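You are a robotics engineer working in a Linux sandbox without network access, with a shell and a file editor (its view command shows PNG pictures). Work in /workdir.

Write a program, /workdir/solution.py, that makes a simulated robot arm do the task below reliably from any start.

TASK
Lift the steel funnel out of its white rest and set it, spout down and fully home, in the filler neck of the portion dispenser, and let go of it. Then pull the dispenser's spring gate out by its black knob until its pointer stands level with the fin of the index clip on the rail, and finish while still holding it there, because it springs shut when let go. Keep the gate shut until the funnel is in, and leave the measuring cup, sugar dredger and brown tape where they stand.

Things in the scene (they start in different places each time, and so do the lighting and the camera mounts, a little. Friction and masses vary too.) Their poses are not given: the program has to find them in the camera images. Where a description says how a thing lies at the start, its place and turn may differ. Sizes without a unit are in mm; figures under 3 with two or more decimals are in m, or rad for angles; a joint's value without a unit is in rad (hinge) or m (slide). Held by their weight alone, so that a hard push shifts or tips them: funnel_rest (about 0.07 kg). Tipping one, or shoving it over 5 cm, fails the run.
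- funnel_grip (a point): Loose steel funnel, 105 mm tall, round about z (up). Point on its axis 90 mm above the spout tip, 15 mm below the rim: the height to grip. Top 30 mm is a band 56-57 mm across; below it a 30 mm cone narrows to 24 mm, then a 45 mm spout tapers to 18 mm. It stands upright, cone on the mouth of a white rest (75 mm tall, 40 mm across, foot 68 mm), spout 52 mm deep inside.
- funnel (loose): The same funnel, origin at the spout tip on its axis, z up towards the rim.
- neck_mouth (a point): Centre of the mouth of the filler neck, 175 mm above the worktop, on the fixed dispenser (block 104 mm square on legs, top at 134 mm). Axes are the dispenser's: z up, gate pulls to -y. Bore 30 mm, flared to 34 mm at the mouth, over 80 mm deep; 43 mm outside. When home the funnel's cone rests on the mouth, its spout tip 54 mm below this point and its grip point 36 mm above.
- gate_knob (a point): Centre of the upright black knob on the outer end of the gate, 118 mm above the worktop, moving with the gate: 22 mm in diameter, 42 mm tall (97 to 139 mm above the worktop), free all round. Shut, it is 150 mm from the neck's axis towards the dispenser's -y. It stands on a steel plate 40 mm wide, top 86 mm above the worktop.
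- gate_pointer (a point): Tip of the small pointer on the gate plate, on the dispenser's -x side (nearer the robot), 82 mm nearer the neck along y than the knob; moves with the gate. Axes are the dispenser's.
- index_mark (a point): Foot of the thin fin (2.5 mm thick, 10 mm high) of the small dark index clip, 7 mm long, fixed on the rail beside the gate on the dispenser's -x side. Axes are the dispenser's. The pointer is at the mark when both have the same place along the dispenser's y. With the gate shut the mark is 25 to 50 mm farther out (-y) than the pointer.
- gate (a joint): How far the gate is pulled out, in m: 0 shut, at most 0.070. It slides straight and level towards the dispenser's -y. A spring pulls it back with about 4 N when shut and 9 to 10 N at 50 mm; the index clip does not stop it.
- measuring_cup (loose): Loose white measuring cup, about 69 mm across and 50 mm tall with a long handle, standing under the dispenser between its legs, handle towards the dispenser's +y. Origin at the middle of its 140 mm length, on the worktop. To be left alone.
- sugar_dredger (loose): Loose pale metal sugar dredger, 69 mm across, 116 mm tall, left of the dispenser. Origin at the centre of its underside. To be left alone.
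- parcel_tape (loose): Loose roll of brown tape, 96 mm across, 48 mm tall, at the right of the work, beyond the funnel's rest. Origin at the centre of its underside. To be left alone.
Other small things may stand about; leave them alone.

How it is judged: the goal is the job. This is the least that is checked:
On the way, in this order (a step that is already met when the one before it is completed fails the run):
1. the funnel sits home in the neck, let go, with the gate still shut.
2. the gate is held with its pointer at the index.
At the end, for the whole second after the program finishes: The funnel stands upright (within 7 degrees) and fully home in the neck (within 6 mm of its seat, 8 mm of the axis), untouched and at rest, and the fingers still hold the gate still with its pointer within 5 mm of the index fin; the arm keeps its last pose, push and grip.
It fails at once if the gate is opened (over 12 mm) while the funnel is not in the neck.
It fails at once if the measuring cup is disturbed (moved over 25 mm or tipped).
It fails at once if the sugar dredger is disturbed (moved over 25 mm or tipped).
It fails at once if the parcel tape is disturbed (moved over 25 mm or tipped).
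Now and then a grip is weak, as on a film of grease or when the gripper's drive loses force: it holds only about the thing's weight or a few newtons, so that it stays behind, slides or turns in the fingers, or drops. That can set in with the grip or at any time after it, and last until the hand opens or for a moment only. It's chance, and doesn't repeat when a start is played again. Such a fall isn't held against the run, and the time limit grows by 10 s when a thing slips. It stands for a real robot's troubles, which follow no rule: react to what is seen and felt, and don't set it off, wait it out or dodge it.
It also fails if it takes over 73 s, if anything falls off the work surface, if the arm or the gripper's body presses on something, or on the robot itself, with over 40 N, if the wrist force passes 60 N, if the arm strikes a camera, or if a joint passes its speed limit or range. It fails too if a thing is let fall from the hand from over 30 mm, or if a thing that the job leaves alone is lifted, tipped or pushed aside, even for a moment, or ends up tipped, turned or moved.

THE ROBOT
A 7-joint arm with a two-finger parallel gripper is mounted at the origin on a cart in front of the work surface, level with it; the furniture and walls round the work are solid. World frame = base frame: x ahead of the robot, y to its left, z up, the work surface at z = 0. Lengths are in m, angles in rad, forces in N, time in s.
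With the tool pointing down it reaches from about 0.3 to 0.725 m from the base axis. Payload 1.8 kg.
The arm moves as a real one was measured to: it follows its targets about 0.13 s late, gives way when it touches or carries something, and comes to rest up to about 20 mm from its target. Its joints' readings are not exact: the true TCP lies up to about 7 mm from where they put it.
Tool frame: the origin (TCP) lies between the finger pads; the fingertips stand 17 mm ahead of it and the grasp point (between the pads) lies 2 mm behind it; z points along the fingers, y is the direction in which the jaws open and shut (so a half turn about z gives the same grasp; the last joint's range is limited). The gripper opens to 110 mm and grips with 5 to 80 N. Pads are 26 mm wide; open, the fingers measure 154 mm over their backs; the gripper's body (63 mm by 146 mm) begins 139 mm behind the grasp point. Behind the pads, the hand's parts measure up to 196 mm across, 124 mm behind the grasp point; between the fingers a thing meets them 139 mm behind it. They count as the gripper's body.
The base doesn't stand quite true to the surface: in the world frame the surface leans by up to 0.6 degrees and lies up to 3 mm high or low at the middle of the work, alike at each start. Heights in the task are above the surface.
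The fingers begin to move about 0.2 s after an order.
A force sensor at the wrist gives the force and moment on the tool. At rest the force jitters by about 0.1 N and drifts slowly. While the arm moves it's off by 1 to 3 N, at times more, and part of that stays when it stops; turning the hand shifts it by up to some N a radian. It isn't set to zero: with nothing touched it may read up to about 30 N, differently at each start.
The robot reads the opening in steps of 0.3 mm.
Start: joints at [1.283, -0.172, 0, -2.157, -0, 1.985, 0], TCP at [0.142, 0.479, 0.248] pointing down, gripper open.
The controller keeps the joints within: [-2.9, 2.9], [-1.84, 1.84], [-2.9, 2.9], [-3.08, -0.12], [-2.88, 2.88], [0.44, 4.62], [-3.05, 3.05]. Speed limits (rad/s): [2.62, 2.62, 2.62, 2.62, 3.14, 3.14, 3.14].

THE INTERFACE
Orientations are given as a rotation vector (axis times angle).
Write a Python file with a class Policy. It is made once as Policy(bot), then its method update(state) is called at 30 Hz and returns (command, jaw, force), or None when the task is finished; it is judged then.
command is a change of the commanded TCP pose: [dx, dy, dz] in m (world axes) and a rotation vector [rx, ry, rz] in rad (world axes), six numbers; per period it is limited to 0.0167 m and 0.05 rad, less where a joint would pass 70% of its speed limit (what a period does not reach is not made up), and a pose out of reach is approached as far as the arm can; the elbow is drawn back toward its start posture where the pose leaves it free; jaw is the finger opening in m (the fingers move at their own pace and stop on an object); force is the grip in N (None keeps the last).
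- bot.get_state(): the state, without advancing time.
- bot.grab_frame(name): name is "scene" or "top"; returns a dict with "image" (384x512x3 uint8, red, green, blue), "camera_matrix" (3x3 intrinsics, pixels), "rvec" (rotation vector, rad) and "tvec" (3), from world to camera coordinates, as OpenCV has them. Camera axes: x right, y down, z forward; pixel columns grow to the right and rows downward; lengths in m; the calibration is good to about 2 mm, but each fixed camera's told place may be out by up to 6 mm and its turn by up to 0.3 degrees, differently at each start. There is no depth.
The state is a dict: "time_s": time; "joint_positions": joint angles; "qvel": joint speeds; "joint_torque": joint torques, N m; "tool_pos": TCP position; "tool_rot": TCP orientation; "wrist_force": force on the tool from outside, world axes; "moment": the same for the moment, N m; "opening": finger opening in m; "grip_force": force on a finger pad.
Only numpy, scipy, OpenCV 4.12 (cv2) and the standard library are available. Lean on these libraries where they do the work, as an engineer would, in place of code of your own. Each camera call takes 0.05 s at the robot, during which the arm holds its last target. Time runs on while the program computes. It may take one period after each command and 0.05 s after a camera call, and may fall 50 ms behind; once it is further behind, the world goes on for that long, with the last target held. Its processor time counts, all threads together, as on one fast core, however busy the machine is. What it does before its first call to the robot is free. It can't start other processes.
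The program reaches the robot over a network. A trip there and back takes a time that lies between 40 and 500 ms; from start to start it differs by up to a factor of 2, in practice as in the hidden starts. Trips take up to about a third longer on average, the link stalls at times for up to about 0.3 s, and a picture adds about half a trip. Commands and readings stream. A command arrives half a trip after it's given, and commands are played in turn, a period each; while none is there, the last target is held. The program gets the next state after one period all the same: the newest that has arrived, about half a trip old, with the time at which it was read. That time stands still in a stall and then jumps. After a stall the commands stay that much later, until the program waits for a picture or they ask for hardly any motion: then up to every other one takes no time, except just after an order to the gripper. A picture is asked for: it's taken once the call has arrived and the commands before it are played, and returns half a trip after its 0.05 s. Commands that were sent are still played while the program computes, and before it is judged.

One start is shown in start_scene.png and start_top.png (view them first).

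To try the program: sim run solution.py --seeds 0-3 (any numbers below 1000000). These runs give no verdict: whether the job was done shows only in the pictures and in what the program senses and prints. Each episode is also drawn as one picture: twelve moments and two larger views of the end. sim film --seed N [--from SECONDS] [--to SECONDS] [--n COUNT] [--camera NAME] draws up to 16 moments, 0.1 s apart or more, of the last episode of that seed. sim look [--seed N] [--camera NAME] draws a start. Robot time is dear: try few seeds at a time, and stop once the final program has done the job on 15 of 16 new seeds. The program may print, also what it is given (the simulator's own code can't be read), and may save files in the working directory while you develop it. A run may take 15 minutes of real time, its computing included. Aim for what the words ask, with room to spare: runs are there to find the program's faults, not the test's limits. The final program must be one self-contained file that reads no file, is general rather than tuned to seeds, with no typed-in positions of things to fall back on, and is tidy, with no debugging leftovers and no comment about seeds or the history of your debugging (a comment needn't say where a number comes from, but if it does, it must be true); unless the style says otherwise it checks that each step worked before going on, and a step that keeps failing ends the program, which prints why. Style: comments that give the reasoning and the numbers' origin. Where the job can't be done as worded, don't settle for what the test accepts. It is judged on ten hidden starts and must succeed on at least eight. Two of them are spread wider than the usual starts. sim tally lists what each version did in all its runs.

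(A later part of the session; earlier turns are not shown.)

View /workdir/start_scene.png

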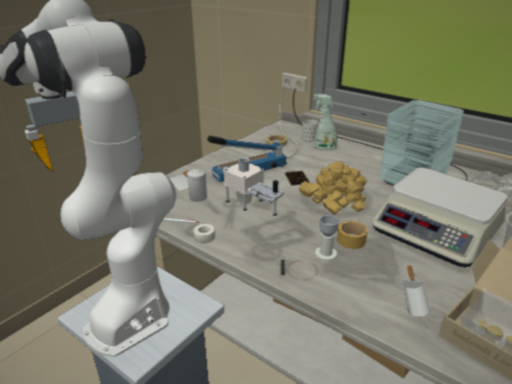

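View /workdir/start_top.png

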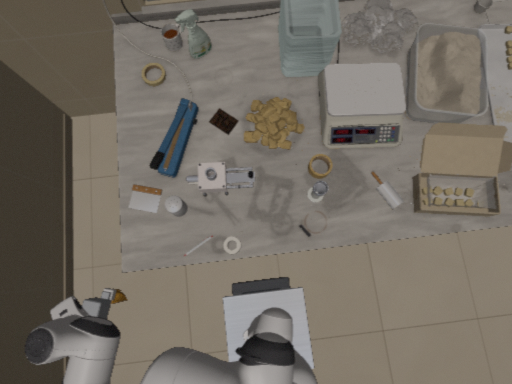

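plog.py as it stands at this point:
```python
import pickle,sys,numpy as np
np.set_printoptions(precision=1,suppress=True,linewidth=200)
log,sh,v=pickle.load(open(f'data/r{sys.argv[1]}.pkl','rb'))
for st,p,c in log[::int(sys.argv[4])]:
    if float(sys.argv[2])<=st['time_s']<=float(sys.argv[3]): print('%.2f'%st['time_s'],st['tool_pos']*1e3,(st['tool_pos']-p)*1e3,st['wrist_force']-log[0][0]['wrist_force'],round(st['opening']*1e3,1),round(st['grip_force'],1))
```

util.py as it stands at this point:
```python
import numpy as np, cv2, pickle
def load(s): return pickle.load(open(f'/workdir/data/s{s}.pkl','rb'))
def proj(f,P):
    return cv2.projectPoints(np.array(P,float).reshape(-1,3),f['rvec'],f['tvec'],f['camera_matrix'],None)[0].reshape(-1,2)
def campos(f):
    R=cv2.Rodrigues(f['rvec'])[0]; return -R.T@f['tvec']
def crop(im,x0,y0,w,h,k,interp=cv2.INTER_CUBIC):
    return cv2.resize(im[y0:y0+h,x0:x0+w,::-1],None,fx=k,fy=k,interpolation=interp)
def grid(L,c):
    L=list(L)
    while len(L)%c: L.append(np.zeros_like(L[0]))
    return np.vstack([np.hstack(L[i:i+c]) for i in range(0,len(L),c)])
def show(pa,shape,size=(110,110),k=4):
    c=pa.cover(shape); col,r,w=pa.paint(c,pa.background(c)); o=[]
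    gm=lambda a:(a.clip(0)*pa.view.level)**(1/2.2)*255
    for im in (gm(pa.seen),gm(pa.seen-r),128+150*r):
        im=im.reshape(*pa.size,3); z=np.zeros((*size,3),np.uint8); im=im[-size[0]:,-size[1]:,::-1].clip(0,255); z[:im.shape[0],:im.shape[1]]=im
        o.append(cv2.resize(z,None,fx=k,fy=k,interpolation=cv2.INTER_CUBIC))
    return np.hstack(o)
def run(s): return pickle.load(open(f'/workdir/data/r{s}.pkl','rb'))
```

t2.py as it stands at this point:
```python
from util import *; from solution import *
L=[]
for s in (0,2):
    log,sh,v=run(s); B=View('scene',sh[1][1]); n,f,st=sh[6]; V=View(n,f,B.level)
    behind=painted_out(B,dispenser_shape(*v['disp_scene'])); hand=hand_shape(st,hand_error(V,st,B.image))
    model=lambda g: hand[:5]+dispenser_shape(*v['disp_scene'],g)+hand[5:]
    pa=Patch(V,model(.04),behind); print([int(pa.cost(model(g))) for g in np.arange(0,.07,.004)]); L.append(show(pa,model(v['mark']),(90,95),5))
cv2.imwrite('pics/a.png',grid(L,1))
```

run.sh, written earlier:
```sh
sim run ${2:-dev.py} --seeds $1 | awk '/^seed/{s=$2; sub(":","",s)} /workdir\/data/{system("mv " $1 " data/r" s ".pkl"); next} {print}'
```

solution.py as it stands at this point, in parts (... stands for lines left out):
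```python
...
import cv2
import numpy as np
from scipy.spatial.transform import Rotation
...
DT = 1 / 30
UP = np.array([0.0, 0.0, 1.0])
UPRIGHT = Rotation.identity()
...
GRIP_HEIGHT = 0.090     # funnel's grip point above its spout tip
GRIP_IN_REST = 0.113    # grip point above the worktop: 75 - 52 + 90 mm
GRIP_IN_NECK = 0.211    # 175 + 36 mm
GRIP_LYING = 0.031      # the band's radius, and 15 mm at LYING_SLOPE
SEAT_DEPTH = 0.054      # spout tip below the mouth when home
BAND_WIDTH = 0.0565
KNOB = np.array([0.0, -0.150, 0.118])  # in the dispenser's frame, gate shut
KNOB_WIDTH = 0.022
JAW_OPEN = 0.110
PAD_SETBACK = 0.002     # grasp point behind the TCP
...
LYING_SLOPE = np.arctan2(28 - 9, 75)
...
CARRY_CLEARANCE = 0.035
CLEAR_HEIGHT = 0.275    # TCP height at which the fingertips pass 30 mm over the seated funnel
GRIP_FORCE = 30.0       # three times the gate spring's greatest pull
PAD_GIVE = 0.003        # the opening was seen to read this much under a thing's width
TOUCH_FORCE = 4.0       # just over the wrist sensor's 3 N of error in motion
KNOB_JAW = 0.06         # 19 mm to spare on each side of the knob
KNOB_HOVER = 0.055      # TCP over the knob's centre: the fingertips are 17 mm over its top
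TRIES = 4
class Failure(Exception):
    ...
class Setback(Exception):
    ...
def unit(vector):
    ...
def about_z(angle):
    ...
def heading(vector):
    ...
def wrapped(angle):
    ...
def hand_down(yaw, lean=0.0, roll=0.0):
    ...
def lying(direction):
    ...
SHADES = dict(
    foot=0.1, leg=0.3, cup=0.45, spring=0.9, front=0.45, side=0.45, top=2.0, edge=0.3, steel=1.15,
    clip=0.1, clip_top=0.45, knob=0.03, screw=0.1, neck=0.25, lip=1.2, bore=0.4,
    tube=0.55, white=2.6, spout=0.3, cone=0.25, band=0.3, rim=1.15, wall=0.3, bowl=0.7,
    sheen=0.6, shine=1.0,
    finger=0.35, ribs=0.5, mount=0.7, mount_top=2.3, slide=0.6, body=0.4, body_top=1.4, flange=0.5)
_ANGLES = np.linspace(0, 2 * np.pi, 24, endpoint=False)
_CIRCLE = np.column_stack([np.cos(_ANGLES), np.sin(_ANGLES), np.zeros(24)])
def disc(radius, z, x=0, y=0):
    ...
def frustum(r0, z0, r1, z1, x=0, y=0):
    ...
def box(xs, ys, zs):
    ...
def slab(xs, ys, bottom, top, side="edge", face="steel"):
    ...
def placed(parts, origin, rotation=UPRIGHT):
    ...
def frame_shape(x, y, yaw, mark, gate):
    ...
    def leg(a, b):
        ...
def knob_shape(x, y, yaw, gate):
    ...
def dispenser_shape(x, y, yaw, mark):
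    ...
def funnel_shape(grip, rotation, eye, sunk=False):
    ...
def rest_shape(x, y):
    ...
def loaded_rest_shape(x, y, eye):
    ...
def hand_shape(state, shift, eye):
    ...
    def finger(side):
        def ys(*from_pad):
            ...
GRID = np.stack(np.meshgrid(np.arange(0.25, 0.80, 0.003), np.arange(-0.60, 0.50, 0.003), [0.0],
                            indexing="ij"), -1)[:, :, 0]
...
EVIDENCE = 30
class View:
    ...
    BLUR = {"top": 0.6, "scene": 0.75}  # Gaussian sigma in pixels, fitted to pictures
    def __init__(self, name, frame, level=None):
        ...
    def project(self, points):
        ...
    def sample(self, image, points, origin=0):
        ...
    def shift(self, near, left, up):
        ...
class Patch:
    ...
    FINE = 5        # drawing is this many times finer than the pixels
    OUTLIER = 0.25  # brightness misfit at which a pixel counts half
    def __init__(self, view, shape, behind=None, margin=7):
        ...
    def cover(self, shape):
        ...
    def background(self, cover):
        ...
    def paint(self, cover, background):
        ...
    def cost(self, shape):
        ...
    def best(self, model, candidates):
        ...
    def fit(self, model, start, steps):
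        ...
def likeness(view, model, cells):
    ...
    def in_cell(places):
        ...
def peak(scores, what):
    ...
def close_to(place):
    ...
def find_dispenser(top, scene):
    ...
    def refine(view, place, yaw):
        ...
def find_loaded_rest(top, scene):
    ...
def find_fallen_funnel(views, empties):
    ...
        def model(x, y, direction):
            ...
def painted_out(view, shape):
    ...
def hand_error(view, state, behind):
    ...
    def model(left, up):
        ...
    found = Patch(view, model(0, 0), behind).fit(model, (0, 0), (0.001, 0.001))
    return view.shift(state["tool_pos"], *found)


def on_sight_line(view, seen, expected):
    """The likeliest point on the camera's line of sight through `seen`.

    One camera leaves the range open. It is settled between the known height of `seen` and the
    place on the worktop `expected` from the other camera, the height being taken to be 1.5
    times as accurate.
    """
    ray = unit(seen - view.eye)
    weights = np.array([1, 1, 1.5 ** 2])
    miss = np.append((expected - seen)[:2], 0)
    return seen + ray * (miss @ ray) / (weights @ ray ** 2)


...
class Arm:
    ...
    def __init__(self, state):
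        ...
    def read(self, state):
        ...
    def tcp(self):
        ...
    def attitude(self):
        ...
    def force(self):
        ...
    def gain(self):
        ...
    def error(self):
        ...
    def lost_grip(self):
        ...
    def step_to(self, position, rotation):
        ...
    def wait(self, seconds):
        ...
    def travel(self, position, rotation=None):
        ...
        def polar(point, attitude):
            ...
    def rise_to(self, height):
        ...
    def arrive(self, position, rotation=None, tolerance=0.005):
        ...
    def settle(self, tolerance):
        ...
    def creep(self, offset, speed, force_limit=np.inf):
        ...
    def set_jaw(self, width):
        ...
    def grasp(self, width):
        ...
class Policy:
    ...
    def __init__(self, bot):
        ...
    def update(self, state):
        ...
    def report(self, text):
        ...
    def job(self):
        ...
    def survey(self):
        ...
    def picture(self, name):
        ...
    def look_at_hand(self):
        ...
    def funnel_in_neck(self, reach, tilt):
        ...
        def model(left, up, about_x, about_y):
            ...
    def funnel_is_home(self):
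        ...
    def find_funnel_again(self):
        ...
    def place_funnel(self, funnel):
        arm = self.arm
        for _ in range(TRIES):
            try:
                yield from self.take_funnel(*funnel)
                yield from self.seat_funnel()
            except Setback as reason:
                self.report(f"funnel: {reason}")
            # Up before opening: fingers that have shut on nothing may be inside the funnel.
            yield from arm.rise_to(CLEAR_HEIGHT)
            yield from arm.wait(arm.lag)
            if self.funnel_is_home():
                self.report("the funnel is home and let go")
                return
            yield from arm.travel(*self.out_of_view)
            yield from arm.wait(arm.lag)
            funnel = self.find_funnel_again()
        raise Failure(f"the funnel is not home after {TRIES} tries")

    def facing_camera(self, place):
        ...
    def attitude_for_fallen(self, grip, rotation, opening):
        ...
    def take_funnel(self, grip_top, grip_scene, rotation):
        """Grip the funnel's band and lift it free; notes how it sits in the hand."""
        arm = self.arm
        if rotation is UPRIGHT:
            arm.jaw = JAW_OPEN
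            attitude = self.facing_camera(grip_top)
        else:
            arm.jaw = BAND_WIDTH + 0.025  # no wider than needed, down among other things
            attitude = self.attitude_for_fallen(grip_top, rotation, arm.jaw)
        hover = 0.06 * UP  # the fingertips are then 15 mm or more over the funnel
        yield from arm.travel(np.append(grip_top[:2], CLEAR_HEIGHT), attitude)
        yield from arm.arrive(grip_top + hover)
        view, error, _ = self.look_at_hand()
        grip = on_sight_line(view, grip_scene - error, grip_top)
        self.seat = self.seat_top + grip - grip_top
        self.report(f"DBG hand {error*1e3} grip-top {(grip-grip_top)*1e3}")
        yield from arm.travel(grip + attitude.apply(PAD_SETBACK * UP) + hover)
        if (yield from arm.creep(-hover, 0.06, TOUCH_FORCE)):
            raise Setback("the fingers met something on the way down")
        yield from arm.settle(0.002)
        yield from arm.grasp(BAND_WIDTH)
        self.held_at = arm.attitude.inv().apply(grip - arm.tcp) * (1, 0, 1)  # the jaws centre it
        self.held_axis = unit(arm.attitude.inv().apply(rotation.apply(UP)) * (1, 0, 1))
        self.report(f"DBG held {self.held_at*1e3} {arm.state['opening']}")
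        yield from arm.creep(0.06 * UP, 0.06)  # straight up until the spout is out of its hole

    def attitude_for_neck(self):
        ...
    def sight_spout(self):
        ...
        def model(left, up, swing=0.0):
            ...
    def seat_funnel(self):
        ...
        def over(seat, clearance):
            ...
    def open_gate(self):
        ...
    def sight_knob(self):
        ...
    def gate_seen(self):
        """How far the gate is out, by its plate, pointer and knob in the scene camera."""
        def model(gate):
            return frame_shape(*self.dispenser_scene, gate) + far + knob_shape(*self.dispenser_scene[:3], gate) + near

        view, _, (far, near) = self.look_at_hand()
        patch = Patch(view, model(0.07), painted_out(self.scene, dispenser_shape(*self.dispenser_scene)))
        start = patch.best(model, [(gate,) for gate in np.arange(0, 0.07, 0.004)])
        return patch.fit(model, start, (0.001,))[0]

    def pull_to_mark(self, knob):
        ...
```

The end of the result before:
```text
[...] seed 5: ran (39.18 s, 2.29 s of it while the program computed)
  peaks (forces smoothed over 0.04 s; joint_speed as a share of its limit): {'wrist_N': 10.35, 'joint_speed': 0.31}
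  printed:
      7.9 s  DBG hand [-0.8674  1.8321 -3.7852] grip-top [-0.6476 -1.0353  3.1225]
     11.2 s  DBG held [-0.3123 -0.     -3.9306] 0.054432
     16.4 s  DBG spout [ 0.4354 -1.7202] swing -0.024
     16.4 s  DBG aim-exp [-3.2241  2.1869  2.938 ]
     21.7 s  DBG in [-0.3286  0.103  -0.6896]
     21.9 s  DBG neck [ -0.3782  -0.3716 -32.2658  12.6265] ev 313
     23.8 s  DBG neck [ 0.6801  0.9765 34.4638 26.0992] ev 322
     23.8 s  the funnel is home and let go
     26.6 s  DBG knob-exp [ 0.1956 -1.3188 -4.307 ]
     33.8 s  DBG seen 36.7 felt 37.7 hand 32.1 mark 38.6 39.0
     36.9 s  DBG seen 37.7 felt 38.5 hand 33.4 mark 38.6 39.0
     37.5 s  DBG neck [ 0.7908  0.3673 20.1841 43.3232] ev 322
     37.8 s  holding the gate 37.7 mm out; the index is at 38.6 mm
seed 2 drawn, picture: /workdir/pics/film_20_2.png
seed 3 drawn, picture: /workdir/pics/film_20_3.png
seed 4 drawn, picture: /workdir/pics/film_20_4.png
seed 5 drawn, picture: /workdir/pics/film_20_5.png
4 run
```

```bash
cd /workdir; python3 plog.py 4 25 33 4; cat > t2.py <<'E'
from util import *; from solution import *
L=[]
for s,i in ((3,7),(3,8),(4,7)):
    log,sh,v=run(s); B=View('scene',sh[1][1]); n,f,st=sh[i]; V=View(n,f,B.level); D=v['dispenser_scene']
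    behind=painted_out(B,dispenser_shape(*D)); far,near=hand_shape(st,hand_error(V,st,B.image),V.eye)
    model=lambda g: frame_shape(*D,g)+far+knob_shape(*D[:3],g)+near
    pa=Patch(V,model(.07),behind); print([int(pa.cost(model(g))) for g in np.arange(0,.07,.004)]); L.append(show(pa,model(v['mark']),(85,105),5))
cv2.imwrite('pics/a.png',grid(L,1))
E
python3 t2.py
```

View /workdir/pics/a.png

```text
25.02 [639.6 -28.1 182.1] [-4.3 -1.2  1. ] [ 0.3  0.8 -0.1] 59.9 0.0
25.33 [639.6 -28.2 181.9] [-4.5 -0.8  1.9] [ 0.2  0.9 -0.1] 59.9 0.0
25.48 [639.6 -28.2 181.9] [-4.6 -0.7  7.8] [ 0.   0.9 -0.1] 59.9 0.0
25.61 [639.8 -28.1 181.9] [-4.4 -0.6 15.6] [0.2 1.  0. ] 59.9 0.0
25.73 [640.8 -27.9 180.7] [-3.4 -0.5 22.3] [-0.4  1.   0.5] 59.9 0.0
25.88 [642.3 -27.8 174.6] [-1.9 -0.3 24.1] [0.  0.7 0.6] 59.9 0.0
25.98 [643.2 -27.8 167.4] [-1.  -0.3 24.7] [0.1 1.2 0.7] 59.9 0.0
26.14 [644.1 -27.8 156.5] [-0.1 -0.4 21.7] [ 0.4  1.8 -0.1] 59.9 0.0
26.27 [644.7 -27.8 150.2] [ 0.6 -0.4 23.2] [ 0.3  1.1 -0.5] 59.9 0.0
26.40 [645.2 -27.7 144.6] [ 1.  -0.2 19.6] [-0.5  0.7 -0.1] 59.9 0.0
26.54 [645.2 -27.5 137.2] [ 1.  -0.  12.2] [ 0.2  0.9 -0.3] 59.9 0.0
26.68 [644.6 -27.4 131.5] [0.5 0.1 6.5] [ 0.7  1.2 -0.5] 59.9 0.0
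26.81 [644.5 -27.2 130.1] [0.3 0.3 5.1] [0.1 1.1 0. ] 59.9 0.0
26.94 [644.8 -27.  130.1] [0.6 0.4 5.1] [0.2 1.2 0.1] 59.9 0.0
27.07 [645.  -26.9 129.6] [0.8 0.6 4.6] [0.1 1.3 0.2] 59.9 0.0
27.21 [644.7 -26.7 128.5] [0.5 0.8 3.5] [0.5 1.4 0.2] 59.9 0.0
27.34 [644.3 -26.5 127.3] [0.1 1.  2.3] [ 0.5  1.1 -0.1] 59.9 0.0
27.48 [643.9 -26.3 126.3] [-0.3  1.1  1.3] [ 0.3  1.  -0. ] 59.9 0.0
27.60 [643.7 -26.2 125.6] [-0.5  1.3  0.6] [0.  1.  0.2] 59.9 0.0
27.74 [643.6 -26.  125.2] [-0.6  1.4  0.2] [0.2 1.  0.1] 59.9 0.0
27.88 [643.6 -25.9 124.9] [-0.5  1.5 -0.1] [0.2 1.  0.2] 59.9 0.0
28.01 [643.7 -25.8 124.9] [-0.5  1.7 -0.1] [0.2 0.9 0.1] 37.3 0.0
28.14 [645.  -20.5 124.9] [ 0.8  6.9 -0.1] [ 1.5  4.7 -0.2] 18.8 30.0
28.27 [645.2 -19.7 124.8] [ 1.  4. -0.] [0.4 2.2 0.9] 18.8 30.0
28.41 [645.2 -19.8 124.8] [ 2.3  9.  -0. ] [0.6 3.5 0.8] 18.8 30.0
28.54 [645.2 -19.9 124.8] [ 3.6 14.1 -0. ] [0.7 5.2 0.7] 18.8 30.0
28.67 [645.1 -20.7 124.8] [ 4.8 18.4 -0. ] [-1.8  5.8  3.5] 18.8 30.0
28.80 [644.7 -23.  124.7] [ 5.7 21.4 -0.1] [-3.   6.9  4.7] 18.8 30.0
28.94 [643.9 -26.2 124.7] [ 6.2 23.3 -0.1] [-3.3  7.4  5.5] 18.8 30.0
29.07 [643.1 -29.5 124.8] [ 6.8 25.1 -0.1] [-3.1  7.8  5.5] 18.8 30.0
29.21 [642.3 -32.9 124.7] [ 6.5 24.3 -0.1] [-2.9  8.1  5. ] 18.8 30.0
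29.34 [641.4 -36.6 124.7] [ 5.6 20.6 -0.1] [-2.4  7.9  4.6] 18.8 30.0
29.48 [640.7 -39.4 124.7] [ 4.9 17.8 -0.1] [-1.7  8.1  4.5] 18.8 30.0
29.59 [640.6 -39.8 124.7] [ 4.8 17.5 -0.1] [-1.8  7.3  4.2] 18.8 30.0
29.73 [640.5 -40.  124.7] [ 4.8 17.3 -0.1] [-1.   8.   3.9] 18.8 30.0
29.87 [640.1 -41.4 124.7] [ 4.4 15.9 -0.1] [-0.4  8.4  4.5] 18.8 30.0
30.00 [639.4 -44.5 124.7] [ 3.6 12.8 -0.2] [-0.1  8.2  4.2] 18.8 30.0
30.12 [638.6 -47.7 124.7] [ 2.9  9.6 -0.2] [-0.8  8.7  3.5] 18.8 30.0
30.26 [637.9 -50.5 124.7] [ 2.2  6.8 -0.2] [0.  9.5 3.5] 18.8 30.0
30.41 [637.4 -52.8 124.6] [ 1.6  4.4 -0.2] [0.1 9.4 2.9] 18.8 30.0
30.54 [637.  -54.1 124.6] [ 1.3  3.1 -0.2] [-0.   9.4  3.4] 18.8 30.0
30.68 [636.8 -55.  124.6] [ 1.1  2.2 -0.2] [0.3 9.7 3.5] 18.8 30.0
30.80 [636.7 -55.6 124.6] [ 0.9  1.7 -0.2] [0.5 9.6 3.8] 18.8 30.0
30.93 [636.5 -56.  124.6] [ 0.8  1.2 -0.2] [0.7 9.6 3.2] 18.8 30.0
31.06 [636.5 -56.4 124.6] [ 0.7  0.8 -0.3] [0.4 9.8 3.2] 18.8 30.0
31.21 [636.4 -56.7 124.6] [ 0.7  0.5 -0.2] [0.5 9.6 3.2] 18.8 30.0
31.32 [636.4 -56.9 124.6] [ 0.6  0.3 -0.2] [0.4 9.6 3.3] 18.8 30.0
31.48 [636.3 -57.1 124.6] [ 0.6  0.1 -0.2] [0.4 9.7 3.3] 18.8 30.0
31.61 [636.3 -57.2 124.6] [ 0.6 -0.  -0.2] [0.3 9.6 3.2] 18.8 30.0
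31.74 [636.3 -57.3 124.6] [ 0.5 -0.1 -0.2] [0.2 9.7 3.3] 18.8 30.0
32.55 [636.2 -57.5 124.6] [ 0.5 -0.3 -0.2] [0.2 9.6 3.3] 18.8 30.0
[2294, 2276, 2250, 2224, 2203, 2159, 2106, 2081, 2047, 2020, 2053, 2106, 2111, 2088, 2070, 2057, 2039, 2021]
[2285, 2271, 2250, 2224, 2201, 2172, 2118, 2077, 2047, 2009, 2003, 2048, 2097, 2071, 2052, 2034, 2013, 1994]
[1592, 1577, 1561, 1549, 1547, 1548, 1547, 1543, 1526, 1502, 1504, 1530, 1546, 1556, 1565, 1577, 1593, 1607]
```

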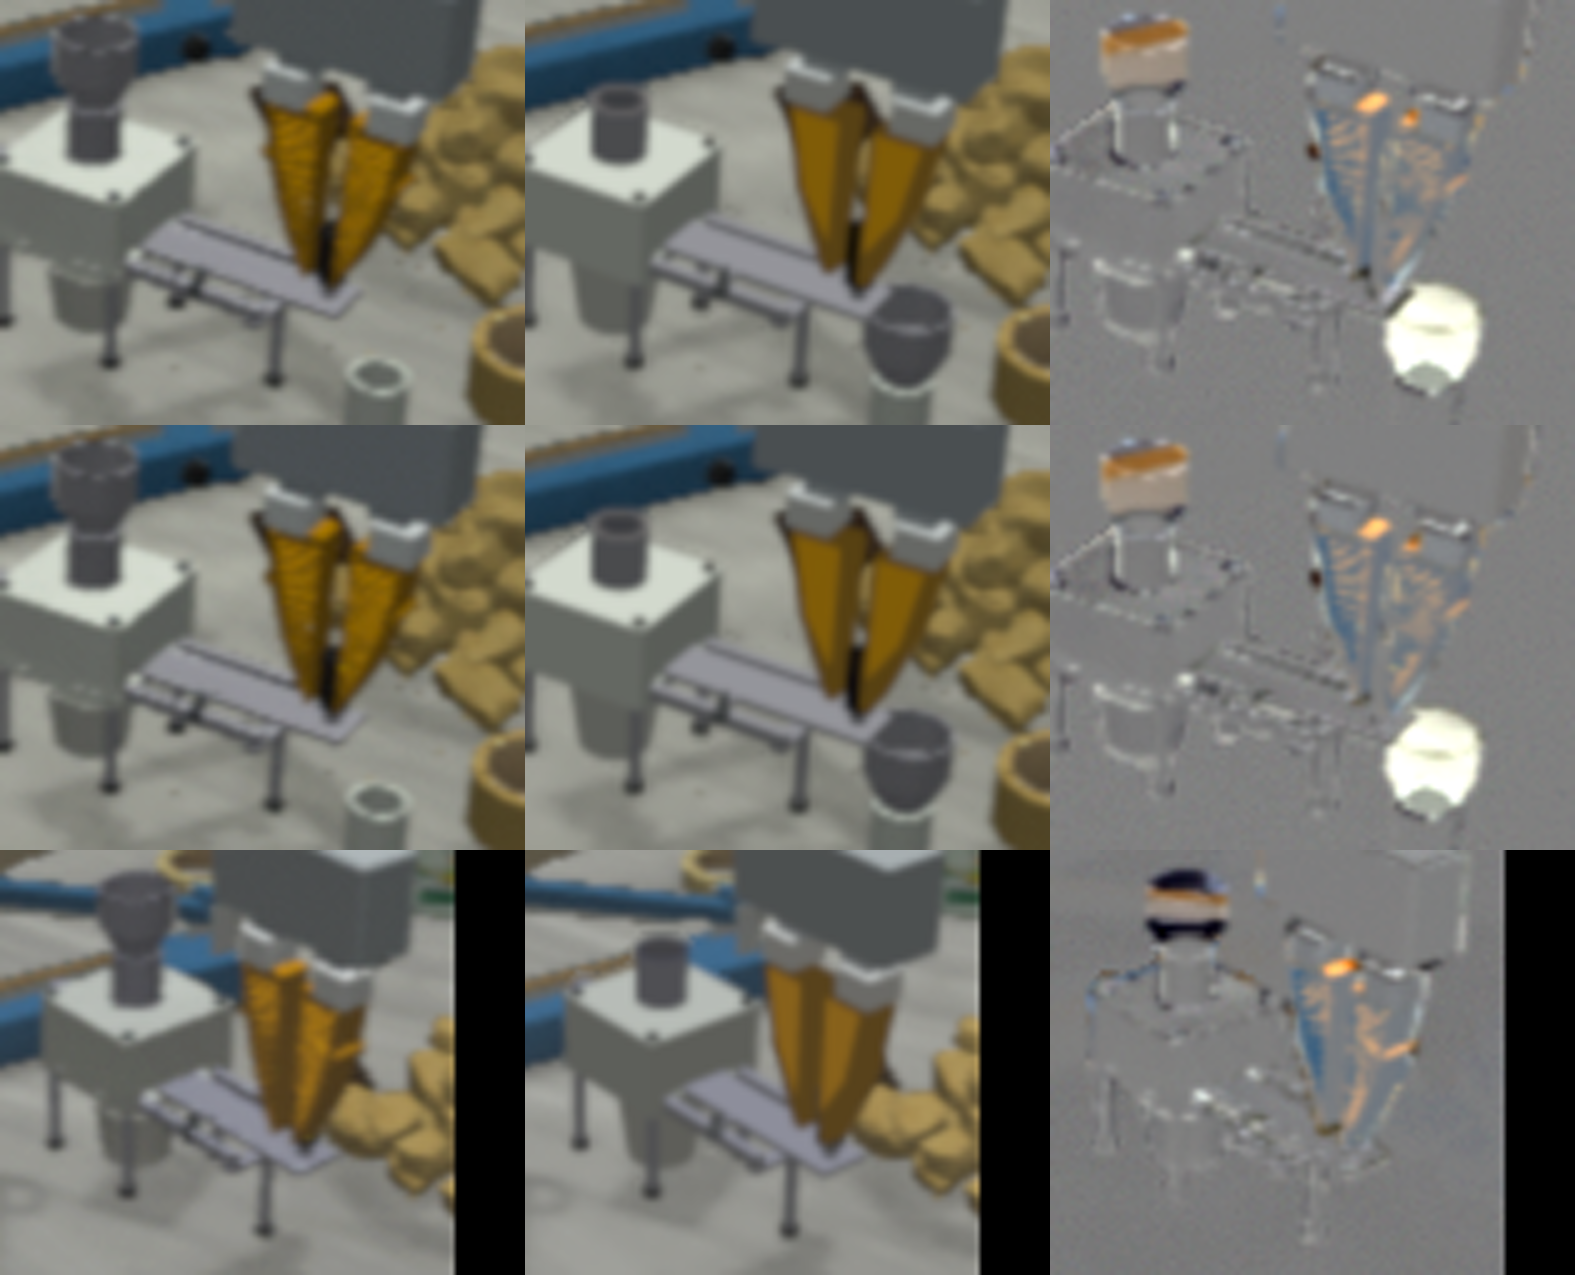

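```bash
cd /workdir; cat > ed.py <<'E'
s=open('solution.py').read()
def rep(a,b):
    global s
    assert s.count(a)==1,a
    s=s.replace(a,b); open('solution.py','w').write(s)
def between(a,b,new):
    global s
    i=s.index(a); j=s.index(b,i) if b else len(s)
    s=s[:i]+new+s[j:]; open('solution.py','w').write(s)
E
python3 - <<'E'
from ed import *
between("    One camera leaves the range open.","# ------",'''    One camera leaves the range open, so it is settled by `expected`, whose height is known and
    whose place on the worktop comes from the other camera. The height only has the arm's and
    the worktop's error in it, and is taken to be twice as accurate.
    """
    ray = unit(seen - view.eye)
    weighted = ray * (1, 1, 2 ** 2)
    return seen + ray * ((expected - seen) @ weighted) / (ray @ weighted)


''')
rep('''        arm = self.arm
        for _ in range(TRIES):
            knob =''','''        arm = self.arm
        # A new picture, as the first has the funnel in its rest, where the gate may now appear.
        self.behind_gate = painted_out(self.picture("scene"), dispenser_shape(*self.dispenser_scene))
        for _ in range(TRIES):
            knob =''')
rep("model(0.07), painted_out(self.scene, dispenser_shape(*self.dispenser_scene)))","model(0.07), self.behind_gate)")
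E
bash run.sh 3,4,6,7,8,9 || bash run.sh 3-8
```

```text
seed 3: ran (37.61 s, 2.55 s of it while the program computed)
  peaks (forces smoothed over 0.04 s; joint_speed as a share of its limit): {'wrist_N': 8.85, 'joint_speed': 0.23}
  printed:
      6.3 s  DBG hand [-0.9793  1.8073 -1.8237] grip-top [0.0986 5.2357 0.9968]
      8.8 s  DBG held [-1.1564  0.     -1.4345] 0.053136
     13.3 s  DBG spout [0.4408 0.4327] swing -0.034
     13.3 s  DBG aim-exp [0.7825 2.0109 0.9385]
     19.1 s  DBG in [-1.8562 -1.5365  0.415 ]
     19.5 s  DBG neck [ 0.8756  0.1238 21.0557 23.989 ] ev 133
     21.4 s  DBG neck [ -0.3866   0.3314 -32.5727 -17.8407] ev 143
     21.4 s  the funnel is home and let go
     25.4 s  DBG knob-exp [-1.2015 -0.4638 -0.5239]
     32.7 s  DBG seen 35.5 felt 36.8 hand 34.9 mark 38.5 39.5
     35.4 s  DBG seen 37.6 felt 38.3 hand 37.1 mark 38.5 39.5
     35.8 s  DBG neck [ -0.5017   0.6203 -24.1356 -26.8073] ev 143
     36.2 s  holding the gate 37.6 mm out; the index is at 38.5 mm
seed 4: ran (34.22 s, 1.97 s of it while the program computed)
  peaks (forces smoothed over 0.04 s; joint_speed as a share of its limit): {'wrist_N': 9.03, 'joint_speed': 0.3}
  printed:
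      7.8 s  DBG hand [-0.1897  0.4103 -5.2822] grip-top [ 5.3074 -2.4999  1.4644]
     10.7 s  DBG held [ 0.0459 -0.     -2.0805] 0.054432
     15.6 s  DBG spout [-0.091  -2.1949] swing -0.053
     15.6 s  DBG aim-exp [0.3196 5.4994 1.9839]
     20.6 s  DBG in [-3.1194 -2.8502  0.3933]
     20.7 s  DBG neck [ 0.3965 -0.3646  0.1137 22.1043] ev 266
     22.6 s  DBG neck [ -0.0752   0.2606 -24.8017  11.0575] ev 271
     22.6 s  the funnel is home and let go
     25.4 s  DBG knob-exp [-1.2253 -2.0684 -0.9607]
     32.3 s  DBG seen 37.3 felt 38.7 hand 33.2 mark 38.6 39.3
     32.6 s  DBG neck [ -0.1156   0.2179 -26.3517  12.5902] ev 270
     32.8 s  holding the gate 37.3 mm out; the index is at 38.6 mm
seed 6: ran (34.01 s, 2.07 s of it while the program computed)
  peaks (forces smoothed over 0.04 s; joint_speed as a share of its limit): {'wrist_N': 8.12, 'joint_speed': 0.24}
  printed:
      6.2 s  DBG hand [-2.0593  4.7113  6.4757] grip-top [0.7192 2.0896 0.536 ]
      9.2 s  DBG held [-0.4361  0.     -3.1793] 0.054108
     13.8 s  DBG spout [-0.2515 -0.4009] swing -0.003
     13.8 s  DBG aim-exp [0.7915 1.9574 0.8883]
     20.0 s  DBG in [-0.6396 -0.8978  1.1934]
     20.4 s  DBG neck [ -1.0009   1.2037 -18.9818  12.1026] ev 221
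     22.2 s  DBG neck [-0.066   1.8372  7.5493 21.0943] ev 237
     22.2 s  the funnel is home and let go
     24.8 s  DBG knob-exp [0.0992 1.3034 0.2942]
     32.0 s  DBG seen 34.6 felt 33.3 hand 33.7 mark 34.7 35.0
     32.3 s  DBG neck [-0.5257  1.7877 -5.4413 25.3311] ev 242
     32.6 s  holding the gate 34.6 mm out; the index is at 34.7 mm
seed 7: ran (34.58 s, 2.0 s of it while the program computed)
  peaks (forces smoothed over 0.04 s; joint_speed as a share of its limit): {'wrist_N': 9.77, 'joint_speed': 0.27}
  printed:
      6.9 s  DBG hand [-0.3331  0.734  -3.4509] grip-top [-0.1741 -0.0782 -0.0633]
      9.2 s  DBG held [-0.5281 -0.     -0.7929] 0.053784000000000005
     14.7 s  DBG spout [ 0.4152 -2.3337] swing 0.001
     14.7 s  DBG aim-exp [3.2477 4.6359 3.0514]
     20.3 s  DBG in [-2.1496 -2.0592  0.1509]
     20.5 s  DBG neck [ 0.509  -0.3529 13.2757 58.4964] ev 293
     22.6 s  DBG neck [ -1.196    0.0628 -78.3702  17.2493] ev 312
     22.6 s  the funnel is home and let go
     25.3 s  DBG knob-exp [-1.1497 -1.548  -0.8192]
     32.5 s  DBG seen 26.1 felt 26.9 hand 23.2 mark 27.3 27.6
     32.8 s  DBG neck [ -0.6906   0.149  -46.0076   0.1408] ev 313
     33.1 s  holding the gate 26.1 mm out; the index is at 27.3 mm
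seed 8: ran (40.06 s, 2.23 s of it while the program computed)
  peaks (forces smoothed over 0.04 s; joint_speed as a share of its limit): {'wrist_N': 8.78, 'joint_speed': 0.25}
  printed:
      8.5 s  DBG hand [ 2.2944 -6.5823 -0.3774] grip-top [1.6188 5.4023 1.0252]
     11.8 s  DBG held [ 0.4311  0.     -2.6596] 0.053784000000000005
     17.4 s  DBG spout [-2.0686 -1.0031] swing -0.043
     17.4 s  DBG aim-exp [0.1799 4.3656 1.5764]
     23.7 s  DBG in [-2.6006 -2.7672  1.0631]
     24.0 s  DBG neck [  0.9815   1.3548 -10.5253  -5.7063] ev 457
     26.0 s  DBG neck [ -0.3711   1.3435 -36.5204 -27.8837] ev 483
     26.0 s  the funnel is home and let go
     28.5 s  DBG knob-exp [-0.2395 -1.7975 -0.5394]
     35.8 s  DBG seen 36.7 felt 37.8 hand 36.2 mark 39.8 40.9
     37.9 s  DBG seen 38.9 felt 39.7 hand 38.6 mark 39.8 40.9
     38.3 s  DBG neck [ -0.3622   1.3433 -40.2294 -25.7682] ev 490
     38.7 s  holding the gate 38.9 mm out; the index is at 39.8 mm
seed 9: ran (31.05 s, 2.25 s of it while the program computed)
  peaks (forces smoothed over 0.04 s; joint_speed as a share of its limit): {'wrist_N': 7.54, 'joint_speed': 0.24}
  printed:
      6.2 s  DBG hand [-1.6533  3.3006  1.1107] grip-top [-4.2877  1.7183 -1.1837]
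      8.4 s  DBG held [-1.1861  0.     -1.6988] 0.053784000000000005
     13.2 s  DBG spout [-0.2424  0.3139] swing -0.019
     13.2 s  DBG aim-exp [-1.4104  1.6485  0.0087]
     17.3 s  DBG in [-0.8427 -1.9838  1.3932]
     17.5 s  DBG neck [  0.3907   0.7316 -11.3834  29.3728] ev 377
     19.5 s  DBG neck [  0.1648   0.8217 -30.9349  12.5209] ev 391
     19.5 s  the funnel is home and let go
     22.2 s  DBG knob-exp [1.7816 0.7299 0.8114]
     29.0 s  DBG seen 25.9 felt 26.0 hand 26.6 mark 26.2 26.2
     29.3 s  DBG neck [  0.1      0.9534 -28.8747   4.767 ] ev 404
     29.7 s  holding the gate 25.9 mm out; the index is at 26.2 mm
seed 3 drawn, picture: /workdir/pics/film_26_3.png
seed 4 drawn, picture: /workdir/pics/film_26_4.png
seed 6 drawn, picture: /workdir/pics/film_26_6.png
seed 7 drawn, picture: /workdir/pics/film_26_7.png
seed 8 drawn, picture: /workdir/pics/film_26_8.png
seed 9 drawn, picture: /workdir/pics/film_26_9.png
6 run
```

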